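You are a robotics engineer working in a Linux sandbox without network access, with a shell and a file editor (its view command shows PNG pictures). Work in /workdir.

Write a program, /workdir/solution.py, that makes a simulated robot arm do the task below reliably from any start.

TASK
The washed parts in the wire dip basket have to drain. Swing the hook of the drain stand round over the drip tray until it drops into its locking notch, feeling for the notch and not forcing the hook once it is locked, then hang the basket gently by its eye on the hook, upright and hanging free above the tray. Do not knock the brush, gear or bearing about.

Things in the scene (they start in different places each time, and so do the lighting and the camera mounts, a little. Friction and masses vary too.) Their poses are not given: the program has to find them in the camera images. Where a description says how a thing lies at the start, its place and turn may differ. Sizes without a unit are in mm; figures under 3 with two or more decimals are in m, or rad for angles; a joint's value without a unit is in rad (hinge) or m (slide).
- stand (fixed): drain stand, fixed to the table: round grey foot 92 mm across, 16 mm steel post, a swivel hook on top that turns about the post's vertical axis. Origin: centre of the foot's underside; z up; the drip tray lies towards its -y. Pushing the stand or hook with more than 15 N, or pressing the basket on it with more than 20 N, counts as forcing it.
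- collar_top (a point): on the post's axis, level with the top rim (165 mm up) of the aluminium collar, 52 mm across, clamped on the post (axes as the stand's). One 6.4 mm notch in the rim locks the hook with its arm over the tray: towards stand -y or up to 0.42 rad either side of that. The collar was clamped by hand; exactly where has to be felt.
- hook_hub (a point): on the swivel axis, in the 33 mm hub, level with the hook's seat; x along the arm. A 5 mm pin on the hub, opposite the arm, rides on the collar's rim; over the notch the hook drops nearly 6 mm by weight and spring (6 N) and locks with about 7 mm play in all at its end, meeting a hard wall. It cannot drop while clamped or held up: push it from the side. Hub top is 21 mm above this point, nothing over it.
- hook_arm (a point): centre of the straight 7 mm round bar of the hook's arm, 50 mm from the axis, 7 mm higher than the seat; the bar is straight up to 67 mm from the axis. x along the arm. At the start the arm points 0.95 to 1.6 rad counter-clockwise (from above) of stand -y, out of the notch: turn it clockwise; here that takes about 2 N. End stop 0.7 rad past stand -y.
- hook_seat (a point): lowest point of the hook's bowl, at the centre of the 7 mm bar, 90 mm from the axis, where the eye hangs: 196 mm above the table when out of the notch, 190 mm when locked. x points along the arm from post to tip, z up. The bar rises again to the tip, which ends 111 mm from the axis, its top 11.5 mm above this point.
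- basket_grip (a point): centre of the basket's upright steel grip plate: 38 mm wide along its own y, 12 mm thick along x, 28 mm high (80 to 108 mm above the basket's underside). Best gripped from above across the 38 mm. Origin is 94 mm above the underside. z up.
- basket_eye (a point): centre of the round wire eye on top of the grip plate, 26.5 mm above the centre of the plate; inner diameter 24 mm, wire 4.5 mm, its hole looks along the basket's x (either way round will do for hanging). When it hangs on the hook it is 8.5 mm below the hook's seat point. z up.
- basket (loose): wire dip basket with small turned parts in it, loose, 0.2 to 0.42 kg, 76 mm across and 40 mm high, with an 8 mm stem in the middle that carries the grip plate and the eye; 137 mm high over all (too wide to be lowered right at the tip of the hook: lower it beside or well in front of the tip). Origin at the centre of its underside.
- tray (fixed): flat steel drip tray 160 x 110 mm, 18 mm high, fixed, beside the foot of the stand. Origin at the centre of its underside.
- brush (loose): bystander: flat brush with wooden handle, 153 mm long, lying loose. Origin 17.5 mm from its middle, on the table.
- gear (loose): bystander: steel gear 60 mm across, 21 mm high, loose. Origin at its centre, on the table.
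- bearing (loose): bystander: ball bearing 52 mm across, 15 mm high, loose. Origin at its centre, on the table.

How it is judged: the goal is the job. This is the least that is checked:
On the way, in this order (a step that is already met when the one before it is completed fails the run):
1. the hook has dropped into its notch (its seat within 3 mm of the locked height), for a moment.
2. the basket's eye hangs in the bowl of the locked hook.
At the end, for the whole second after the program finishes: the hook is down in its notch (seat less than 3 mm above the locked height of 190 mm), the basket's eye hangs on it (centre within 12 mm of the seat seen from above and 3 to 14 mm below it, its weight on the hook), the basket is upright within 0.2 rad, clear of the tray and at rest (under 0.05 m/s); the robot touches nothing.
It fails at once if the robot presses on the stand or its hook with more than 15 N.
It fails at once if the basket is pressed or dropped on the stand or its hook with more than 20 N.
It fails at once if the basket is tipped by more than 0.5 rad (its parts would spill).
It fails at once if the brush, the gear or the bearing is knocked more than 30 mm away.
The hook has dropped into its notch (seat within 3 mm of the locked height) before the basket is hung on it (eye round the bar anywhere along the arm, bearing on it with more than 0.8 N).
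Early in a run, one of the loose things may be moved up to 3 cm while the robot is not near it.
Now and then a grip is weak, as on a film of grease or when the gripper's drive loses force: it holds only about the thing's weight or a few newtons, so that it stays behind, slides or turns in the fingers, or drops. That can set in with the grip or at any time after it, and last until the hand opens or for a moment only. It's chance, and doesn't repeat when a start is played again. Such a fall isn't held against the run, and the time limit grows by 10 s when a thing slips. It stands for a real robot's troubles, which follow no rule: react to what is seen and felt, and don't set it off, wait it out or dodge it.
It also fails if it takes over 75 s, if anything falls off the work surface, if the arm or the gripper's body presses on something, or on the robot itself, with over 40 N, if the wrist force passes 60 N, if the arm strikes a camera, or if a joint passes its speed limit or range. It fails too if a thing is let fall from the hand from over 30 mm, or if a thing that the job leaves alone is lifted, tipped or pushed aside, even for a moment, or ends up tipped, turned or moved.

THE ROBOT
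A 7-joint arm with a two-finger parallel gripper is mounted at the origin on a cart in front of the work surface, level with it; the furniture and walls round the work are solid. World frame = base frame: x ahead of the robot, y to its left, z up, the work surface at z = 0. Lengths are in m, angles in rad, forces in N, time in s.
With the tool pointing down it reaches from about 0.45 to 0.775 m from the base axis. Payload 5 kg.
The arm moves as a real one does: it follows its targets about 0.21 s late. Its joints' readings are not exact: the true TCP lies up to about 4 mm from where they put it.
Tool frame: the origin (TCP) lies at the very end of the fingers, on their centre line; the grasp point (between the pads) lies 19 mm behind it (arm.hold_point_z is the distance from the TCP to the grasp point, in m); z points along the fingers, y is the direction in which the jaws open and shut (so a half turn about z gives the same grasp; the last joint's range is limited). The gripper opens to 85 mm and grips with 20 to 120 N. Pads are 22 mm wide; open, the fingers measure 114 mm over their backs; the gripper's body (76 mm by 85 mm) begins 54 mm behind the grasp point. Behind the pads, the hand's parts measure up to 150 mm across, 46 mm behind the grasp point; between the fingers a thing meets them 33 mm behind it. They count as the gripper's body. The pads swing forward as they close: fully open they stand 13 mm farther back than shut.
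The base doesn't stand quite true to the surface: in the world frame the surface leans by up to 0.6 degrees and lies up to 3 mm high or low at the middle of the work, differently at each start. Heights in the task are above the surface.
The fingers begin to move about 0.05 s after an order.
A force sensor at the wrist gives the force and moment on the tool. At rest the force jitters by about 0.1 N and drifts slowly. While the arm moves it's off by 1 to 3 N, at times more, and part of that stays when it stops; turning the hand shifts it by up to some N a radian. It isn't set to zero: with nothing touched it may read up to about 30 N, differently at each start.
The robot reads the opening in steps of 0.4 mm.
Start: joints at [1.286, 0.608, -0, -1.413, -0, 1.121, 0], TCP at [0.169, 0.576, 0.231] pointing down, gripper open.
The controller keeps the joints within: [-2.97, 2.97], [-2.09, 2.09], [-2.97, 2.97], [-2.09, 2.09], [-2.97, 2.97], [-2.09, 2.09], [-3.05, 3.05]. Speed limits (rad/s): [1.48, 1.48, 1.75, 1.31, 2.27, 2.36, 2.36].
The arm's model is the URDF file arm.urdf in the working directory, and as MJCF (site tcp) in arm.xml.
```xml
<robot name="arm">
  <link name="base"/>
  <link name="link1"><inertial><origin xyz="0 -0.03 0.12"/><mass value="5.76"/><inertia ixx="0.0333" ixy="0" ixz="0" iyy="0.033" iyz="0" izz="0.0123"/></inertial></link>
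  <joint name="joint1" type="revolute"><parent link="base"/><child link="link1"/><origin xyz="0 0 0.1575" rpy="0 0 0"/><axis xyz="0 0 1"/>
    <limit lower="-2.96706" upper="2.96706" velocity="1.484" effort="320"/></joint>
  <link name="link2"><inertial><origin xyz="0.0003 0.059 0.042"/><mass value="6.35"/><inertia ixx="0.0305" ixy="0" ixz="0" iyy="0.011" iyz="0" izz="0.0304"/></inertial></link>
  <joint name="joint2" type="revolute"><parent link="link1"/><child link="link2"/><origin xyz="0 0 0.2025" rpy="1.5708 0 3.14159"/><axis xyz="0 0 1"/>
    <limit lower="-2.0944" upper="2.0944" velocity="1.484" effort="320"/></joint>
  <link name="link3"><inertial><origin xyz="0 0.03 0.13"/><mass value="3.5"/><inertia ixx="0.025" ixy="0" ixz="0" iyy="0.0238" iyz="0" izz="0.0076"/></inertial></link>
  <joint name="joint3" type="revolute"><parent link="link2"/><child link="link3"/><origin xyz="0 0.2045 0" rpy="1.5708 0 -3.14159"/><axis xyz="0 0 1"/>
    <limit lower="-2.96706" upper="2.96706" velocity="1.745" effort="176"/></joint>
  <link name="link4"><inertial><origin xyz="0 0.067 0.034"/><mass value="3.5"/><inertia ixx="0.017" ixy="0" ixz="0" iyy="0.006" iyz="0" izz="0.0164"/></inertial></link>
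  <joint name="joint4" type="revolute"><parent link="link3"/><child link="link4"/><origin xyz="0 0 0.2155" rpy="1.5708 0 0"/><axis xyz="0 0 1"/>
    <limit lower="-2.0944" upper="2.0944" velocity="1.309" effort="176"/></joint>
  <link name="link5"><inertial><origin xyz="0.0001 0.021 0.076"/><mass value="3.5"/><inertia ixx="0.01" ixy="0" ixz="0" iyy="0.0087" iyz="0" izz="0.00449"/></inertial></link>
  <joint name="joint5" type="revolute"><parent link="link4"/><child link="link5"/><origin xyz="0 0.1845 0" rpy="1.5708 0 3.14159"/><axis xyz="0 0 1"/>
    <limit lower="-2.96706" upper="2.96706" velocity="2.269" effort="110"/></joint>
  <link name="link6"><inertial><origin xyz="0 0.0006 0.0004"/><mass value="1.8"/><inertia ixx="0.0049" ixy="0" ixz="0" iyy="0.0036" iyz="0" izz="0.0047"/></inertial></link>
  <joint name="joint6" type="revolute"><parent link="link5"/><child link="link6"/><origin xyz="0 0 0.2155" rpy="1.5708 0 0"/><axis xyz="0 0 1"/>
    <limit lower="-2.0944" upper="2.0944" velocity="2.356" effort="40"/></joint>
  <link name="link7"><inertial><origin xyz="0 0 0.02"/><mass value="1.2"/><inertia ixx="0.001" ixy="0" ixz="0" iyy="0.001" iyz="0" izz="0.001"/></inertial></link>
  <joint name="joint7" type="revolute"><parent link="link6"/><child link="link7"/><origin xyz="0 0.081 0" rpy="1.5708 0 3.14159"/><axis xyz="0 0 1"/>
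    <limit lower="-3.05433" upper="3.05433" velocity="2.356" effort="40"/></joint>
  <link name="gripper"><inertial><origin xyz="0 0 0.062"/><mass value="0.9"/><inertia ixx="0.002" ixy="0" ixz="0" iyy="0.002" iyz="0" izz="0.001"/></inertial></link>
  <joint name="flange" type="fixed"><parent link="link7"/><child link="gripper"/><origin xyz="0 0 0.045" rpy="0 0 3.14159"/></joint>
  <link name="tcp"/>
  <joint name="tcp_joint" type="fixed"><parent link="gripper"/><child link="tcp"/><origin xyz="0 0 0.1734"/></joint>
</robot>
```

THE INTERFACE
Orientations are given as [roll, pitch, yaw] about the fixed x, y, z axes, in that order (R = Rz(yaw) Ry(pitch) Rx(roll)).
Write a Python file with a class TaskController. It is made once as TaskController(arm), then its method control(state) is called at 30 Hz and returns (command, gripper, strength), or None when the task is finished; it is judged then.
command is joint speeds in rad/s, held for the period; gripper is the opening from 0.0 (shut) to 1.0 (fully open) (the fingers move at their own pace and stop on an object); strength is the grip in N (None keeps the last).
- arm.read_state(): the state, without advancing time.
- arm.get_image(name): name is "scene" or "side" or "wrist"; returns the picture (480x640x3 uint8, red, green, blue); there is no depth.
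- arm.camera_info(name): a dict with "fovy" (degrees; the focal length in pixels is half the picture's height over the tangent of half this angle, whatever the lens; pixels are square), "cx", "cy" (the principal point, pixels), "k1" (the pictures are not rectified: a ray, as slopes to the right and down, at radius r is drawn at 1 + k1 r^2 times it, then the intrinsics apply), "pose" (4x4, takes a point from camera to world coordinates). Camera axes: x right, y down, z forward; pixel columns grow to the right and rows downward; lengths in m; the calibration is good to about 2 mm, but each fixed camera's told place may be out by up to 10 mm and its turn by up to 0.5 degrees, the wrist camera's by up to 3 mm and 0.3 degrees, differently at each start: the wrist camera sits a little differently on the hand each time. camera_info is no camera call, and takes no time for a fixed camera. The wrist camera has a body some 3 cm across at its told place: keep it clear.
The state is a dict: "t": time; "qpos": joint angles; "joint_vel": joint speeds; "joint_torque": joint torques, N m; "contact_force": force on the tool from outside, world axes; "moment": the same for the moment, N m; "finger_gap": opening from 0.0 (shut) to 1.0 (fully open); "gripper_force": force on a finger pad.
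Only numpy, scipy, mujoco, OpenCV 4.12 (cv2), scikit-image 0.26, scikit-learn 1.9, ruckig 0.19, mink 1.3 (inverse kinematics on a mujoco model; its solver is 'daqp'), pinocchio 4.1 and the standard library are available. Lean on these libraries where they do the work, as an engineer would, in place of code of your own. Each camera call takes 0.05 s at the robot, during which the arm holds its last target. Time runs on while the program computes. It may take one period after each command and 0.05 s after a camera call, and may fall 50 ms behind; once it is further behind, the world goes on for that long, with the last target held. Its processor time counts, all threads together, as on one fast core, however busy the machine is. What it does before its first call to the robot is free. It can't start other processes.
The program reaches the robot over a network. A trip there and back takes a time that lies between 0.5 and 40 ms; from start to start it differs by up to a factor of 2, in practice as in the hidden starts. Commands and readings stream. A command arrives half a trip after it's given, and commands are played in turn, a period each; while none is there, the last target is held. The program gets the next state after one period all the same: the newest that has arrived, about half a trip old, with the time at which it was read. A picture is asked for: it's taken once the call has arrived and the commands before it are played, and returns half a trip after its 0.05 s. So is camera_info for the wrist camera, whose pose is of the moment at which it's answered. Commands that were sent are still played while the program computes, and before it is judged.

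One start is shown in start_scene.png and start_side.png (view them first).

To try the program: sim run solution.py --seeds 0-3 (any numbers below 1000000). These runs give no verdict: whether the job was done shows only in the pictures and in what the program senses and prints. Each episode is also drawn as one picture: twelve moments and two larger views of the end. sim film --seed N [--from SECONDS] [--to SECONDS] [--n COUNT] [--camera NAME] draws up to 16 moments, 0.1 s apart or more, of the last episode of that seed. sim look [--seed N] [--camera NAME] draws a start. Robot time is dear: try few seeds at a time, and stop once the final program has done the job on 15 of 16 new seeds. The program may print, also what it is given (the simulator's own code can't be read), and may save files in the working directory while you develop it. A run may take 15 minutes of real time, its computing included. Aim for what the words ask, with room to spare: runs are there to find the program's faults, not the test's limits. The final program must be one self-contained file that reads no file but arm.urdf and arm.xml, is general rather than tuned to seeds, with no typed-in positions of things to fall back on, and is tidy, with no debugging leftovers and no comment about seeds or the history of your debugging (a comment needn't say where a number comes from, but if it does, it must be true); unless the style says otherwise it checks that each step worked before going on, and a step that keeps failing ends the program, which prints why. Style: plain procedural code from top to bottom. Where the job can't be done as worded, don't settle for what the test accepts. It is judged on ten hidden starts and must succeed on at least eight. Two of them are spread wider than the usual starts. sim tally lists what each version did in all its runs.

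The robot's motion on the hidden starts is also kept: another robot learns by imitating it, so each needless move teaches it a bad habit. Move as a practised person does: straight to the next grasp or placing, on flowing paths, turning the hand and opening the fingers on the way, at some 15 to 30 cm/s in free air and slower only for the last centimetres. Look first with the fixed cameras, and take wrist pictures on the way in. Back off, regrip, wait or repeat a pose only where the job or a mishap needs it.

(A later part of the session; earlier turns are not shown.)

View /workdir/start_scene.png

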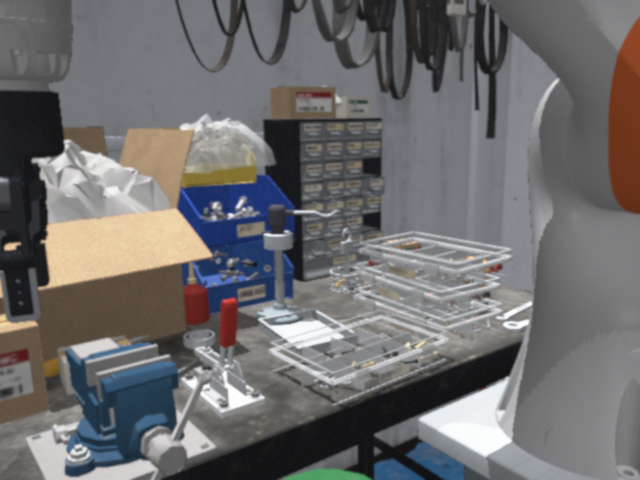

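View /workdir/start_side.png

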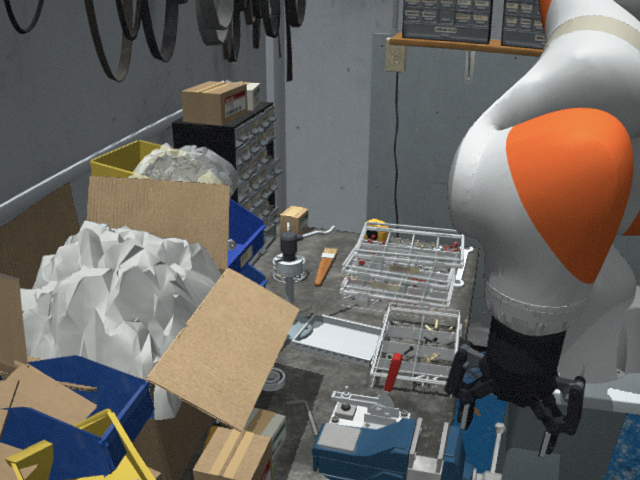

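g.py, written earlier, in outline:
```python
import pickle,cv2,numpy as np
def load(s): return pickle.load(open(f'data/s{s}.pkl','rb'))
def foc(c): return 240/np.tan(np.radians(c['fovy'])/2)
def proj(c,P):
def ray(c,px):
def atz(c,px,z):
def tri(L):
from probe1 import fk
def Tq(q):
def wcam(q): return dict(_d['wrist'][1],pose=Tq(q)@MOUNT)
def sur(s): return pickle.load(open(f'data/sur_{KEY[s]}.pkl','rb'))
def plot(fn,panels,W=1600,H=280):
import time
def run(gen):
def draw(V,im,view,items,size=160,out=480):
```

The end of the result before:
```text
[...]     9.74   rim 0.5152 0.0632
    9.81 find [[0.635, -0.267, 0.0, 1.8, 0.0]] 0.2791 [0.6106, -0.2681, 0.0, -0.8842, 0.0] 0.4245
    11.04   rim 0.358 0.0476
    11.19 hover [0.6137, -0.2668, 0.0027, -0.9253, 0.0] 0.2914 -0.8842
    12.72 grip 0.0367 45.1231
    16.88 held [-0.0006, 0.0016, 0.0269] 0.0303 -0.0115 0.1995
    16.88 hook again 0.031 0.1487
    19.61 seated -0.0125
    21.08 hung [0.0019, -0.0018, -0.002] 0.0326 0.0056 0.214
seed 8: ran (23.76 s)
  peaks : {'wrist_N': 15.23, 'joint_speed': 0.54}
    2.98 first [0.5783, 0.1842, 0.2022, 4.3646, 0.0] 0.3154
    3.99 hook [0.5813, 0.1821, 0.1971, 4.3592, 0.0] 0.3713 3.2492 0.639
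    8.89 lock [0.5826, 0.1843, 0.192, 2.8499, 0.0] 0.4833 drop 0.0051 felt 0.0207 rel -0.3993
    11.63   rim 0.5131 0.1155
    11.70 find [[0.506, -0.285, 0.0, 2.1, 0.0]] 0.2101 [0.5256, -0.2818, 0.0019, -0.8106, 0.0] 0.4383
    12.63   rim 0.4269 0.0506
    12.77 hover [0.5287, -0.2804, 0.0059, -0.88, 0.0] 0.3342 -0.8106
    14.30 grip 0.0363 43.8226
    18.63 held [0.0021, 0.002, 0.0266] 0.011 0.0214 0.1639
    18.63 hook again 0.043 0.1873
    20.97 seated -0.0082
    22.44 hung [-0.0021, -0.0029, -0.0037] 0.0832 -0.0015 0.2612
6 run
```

```bash
cd /workdir; sim film --seed 3 --from 10.4 --to 11.3 --n 4 --camera side; sim film --seed 3 --from 10.4 --to 11.3 --n 4 --camera wrist; python3 - <<'E'
from g import *
log,pics=sur(2);S=[p for p in pics if p[0]=='still']
L=pickle.load(open('data/r2.pkl','rb'))
d=load(5)
cv2.imwrite('pics/a.png',np.vstack([np.hstack([cv2.resize(d['scene'][0][110:330,240:420,::-1],(900,1100),interpolation=cv2.INTER_CUBIC),cv2.resize(d['side'][0][90:310,170:350,::-1],(900,1100),interpolation=cv2.INTER_CUBIC)]),cv2.resize(S[5][1][0:180,0:600,::-1],None,fx=3,fy=3,interpolation=cv2.INTER_CUBIC)]))
E
```

View /workdir/pics/a.png

```text
picture: /workdir/pics/part_0_3.png
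picture: /workdir/pics/part_1_3.png
```

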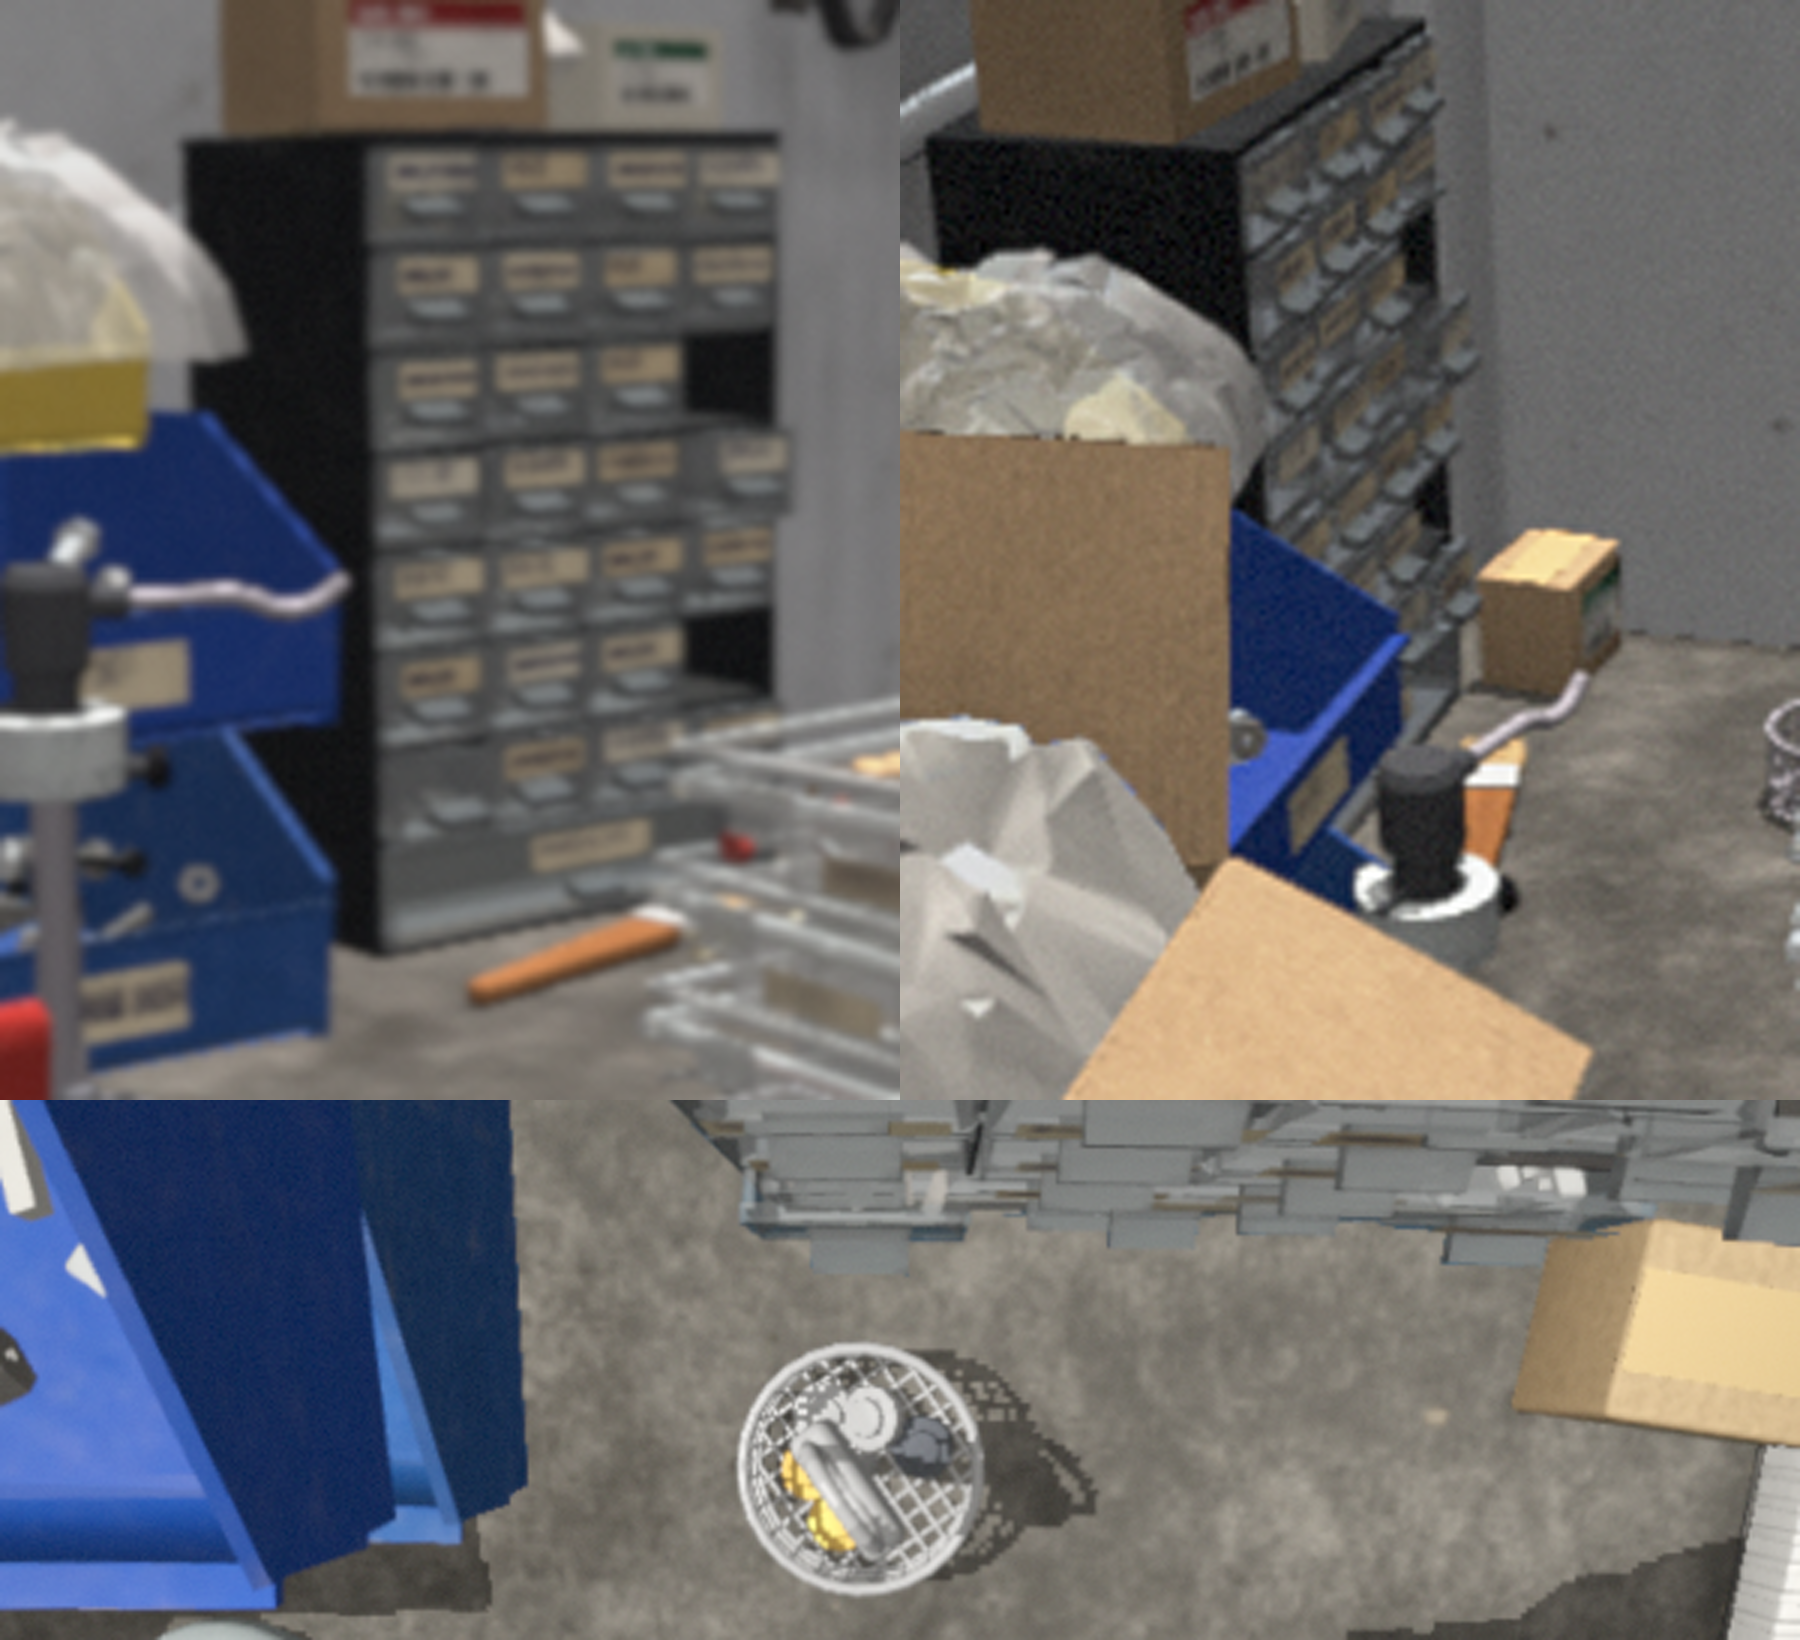

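View /workdir/pics/part_0_3.png

View /workdir/pics/part_1_3.png

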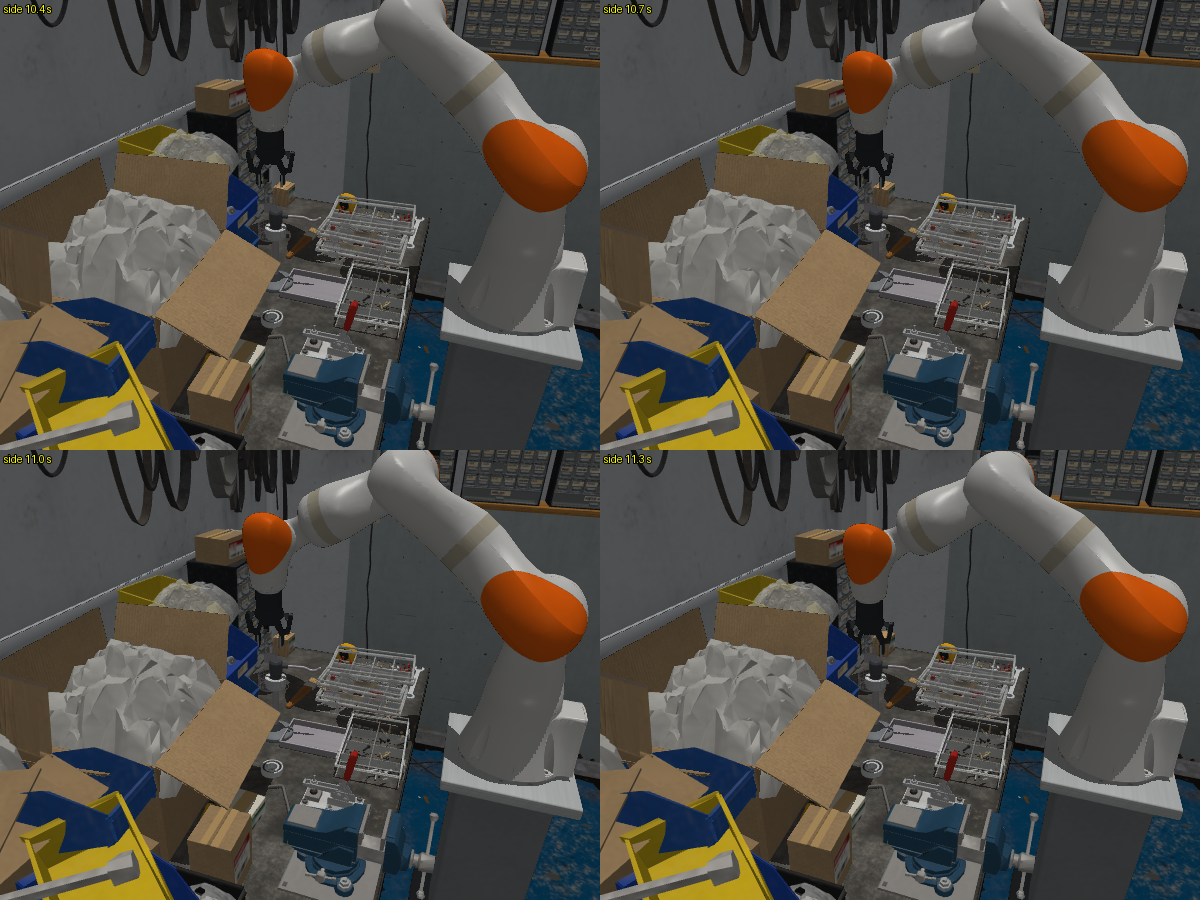

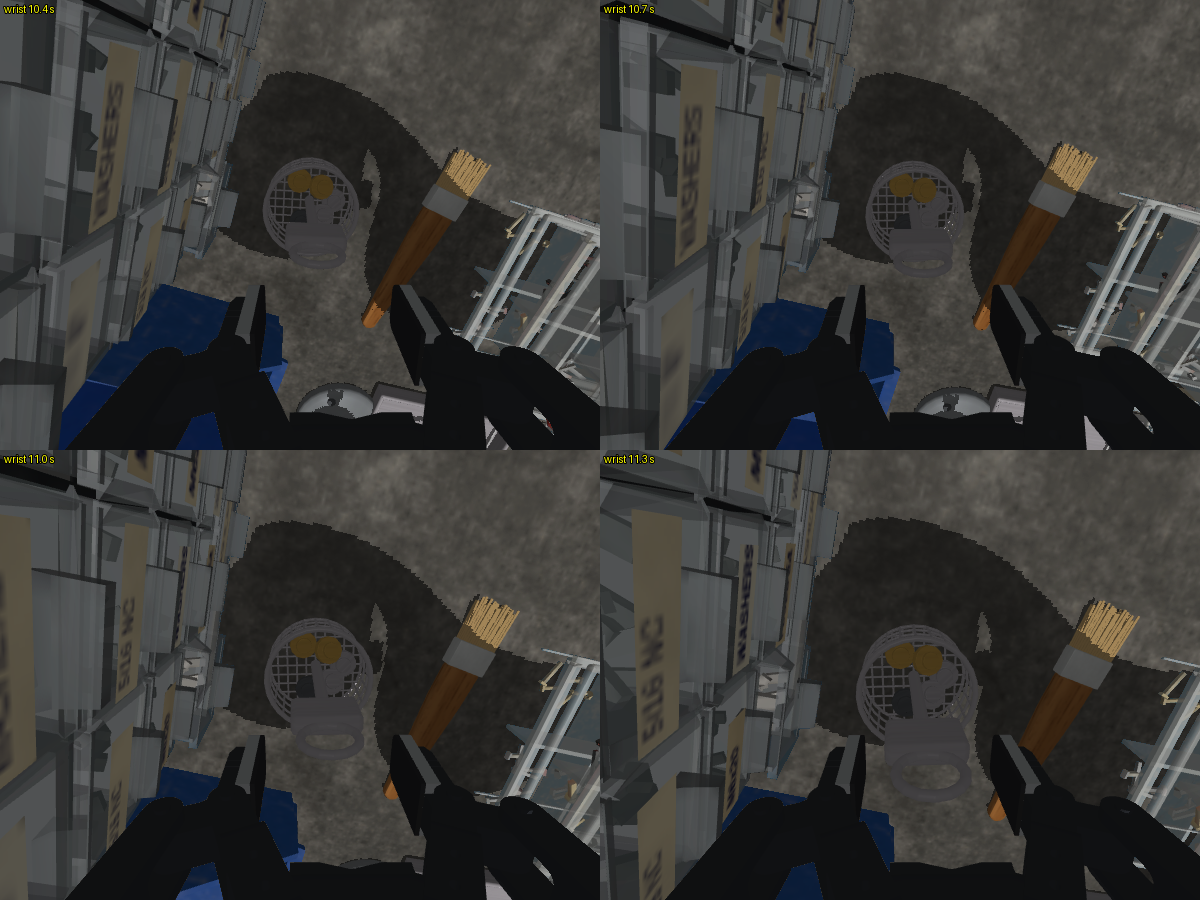

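```bash
cd /workdir; python3 - <<'E'
from g import *
log,pics=sur(2);S=[p for p in pics if p[0]=='still'];C=[wcam(p[3]['qpos']) for p in S]
for z in (.15,.195,.22):print(z,'handle',atz(C[5],(812/3,172/3),z),atz(C[5],(906/3,172/3),z),'drawer',atz(C[5],(742/3,135/3),z),atz(C[5],(965/3,138/3),z))
print('far drawer',atz(C[5],(1730/3,142/3),.195),'box',atz(C[5],(1515/3,308/3),.07))
L=pickle.load(open('data/r2.pkl','rb'));cam=lambda i:dict(L['pics'][i][1],pose=L['pics'][i][2])
print('bin lip',tri([(C[5],(275/3,505/3)),(cam(2),(530,355)),(cam(3),(490,305))]))
print('bin upper low corner',tri([(C[5],(370/3,443/3)),(cam(2),(553,383))]),atz(C[5],(370/3,443/3),.125))
print('bin floor',atz(C[5],(525/3,385/3),0))
print('flap',tri([(C[0],(187,165)),(cam(9),(96,280)),(cam(10),(164,302))]))
print('low rack',tri([(C[0],(425,300)),(C[2],(1604-1280,315)),(cam(2),(214,300))]),tri([(C[0],(218,262)),(C[2],(1394-1280,322)),(cam(2),(153,78))]))
E
```

```text
0.15 handle [ 0.7261 -0.1096  0.15  ] [ 0.726  -0.1297  0.15  ] drawer [ 0.7335 -0.095   0.15  ] [ 0.7327 -0.1422  0.15  ]
0.195 handle [ 0.7227 -0.1139  0.195 ] [ 0.7227 -0.1308  0.195 ] drawer [ 0.729  -0.1016  0.195 ] [ 0.7283 -0.1413  0.195 ]
0.22 handle [ 0.7209 -0.1163  0.22  ] [ 0.7208 -0.1314  0.22  ] drawer [ 0.7265 -0.1053  0.22  ] [ 0.7259 -0.1408  0.22  ]
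far drawer [ 0.73   -0.2804  0.195 ] box [ 0.6974 -0.3007  0.07  ]
bin lip [0.6564 0.0035 0.1722]
bin upper low corner [ 0.6718 -0.0167  0.1721] [0.6662 0.0052 0.125 ]
bin floor [0.6696 0.0056 0.    ]
flap [0.5074 0.2552 0.1681]
low rack [0.3927 0.0019 0.0244] [0.3882 0.232  0.0456]
```

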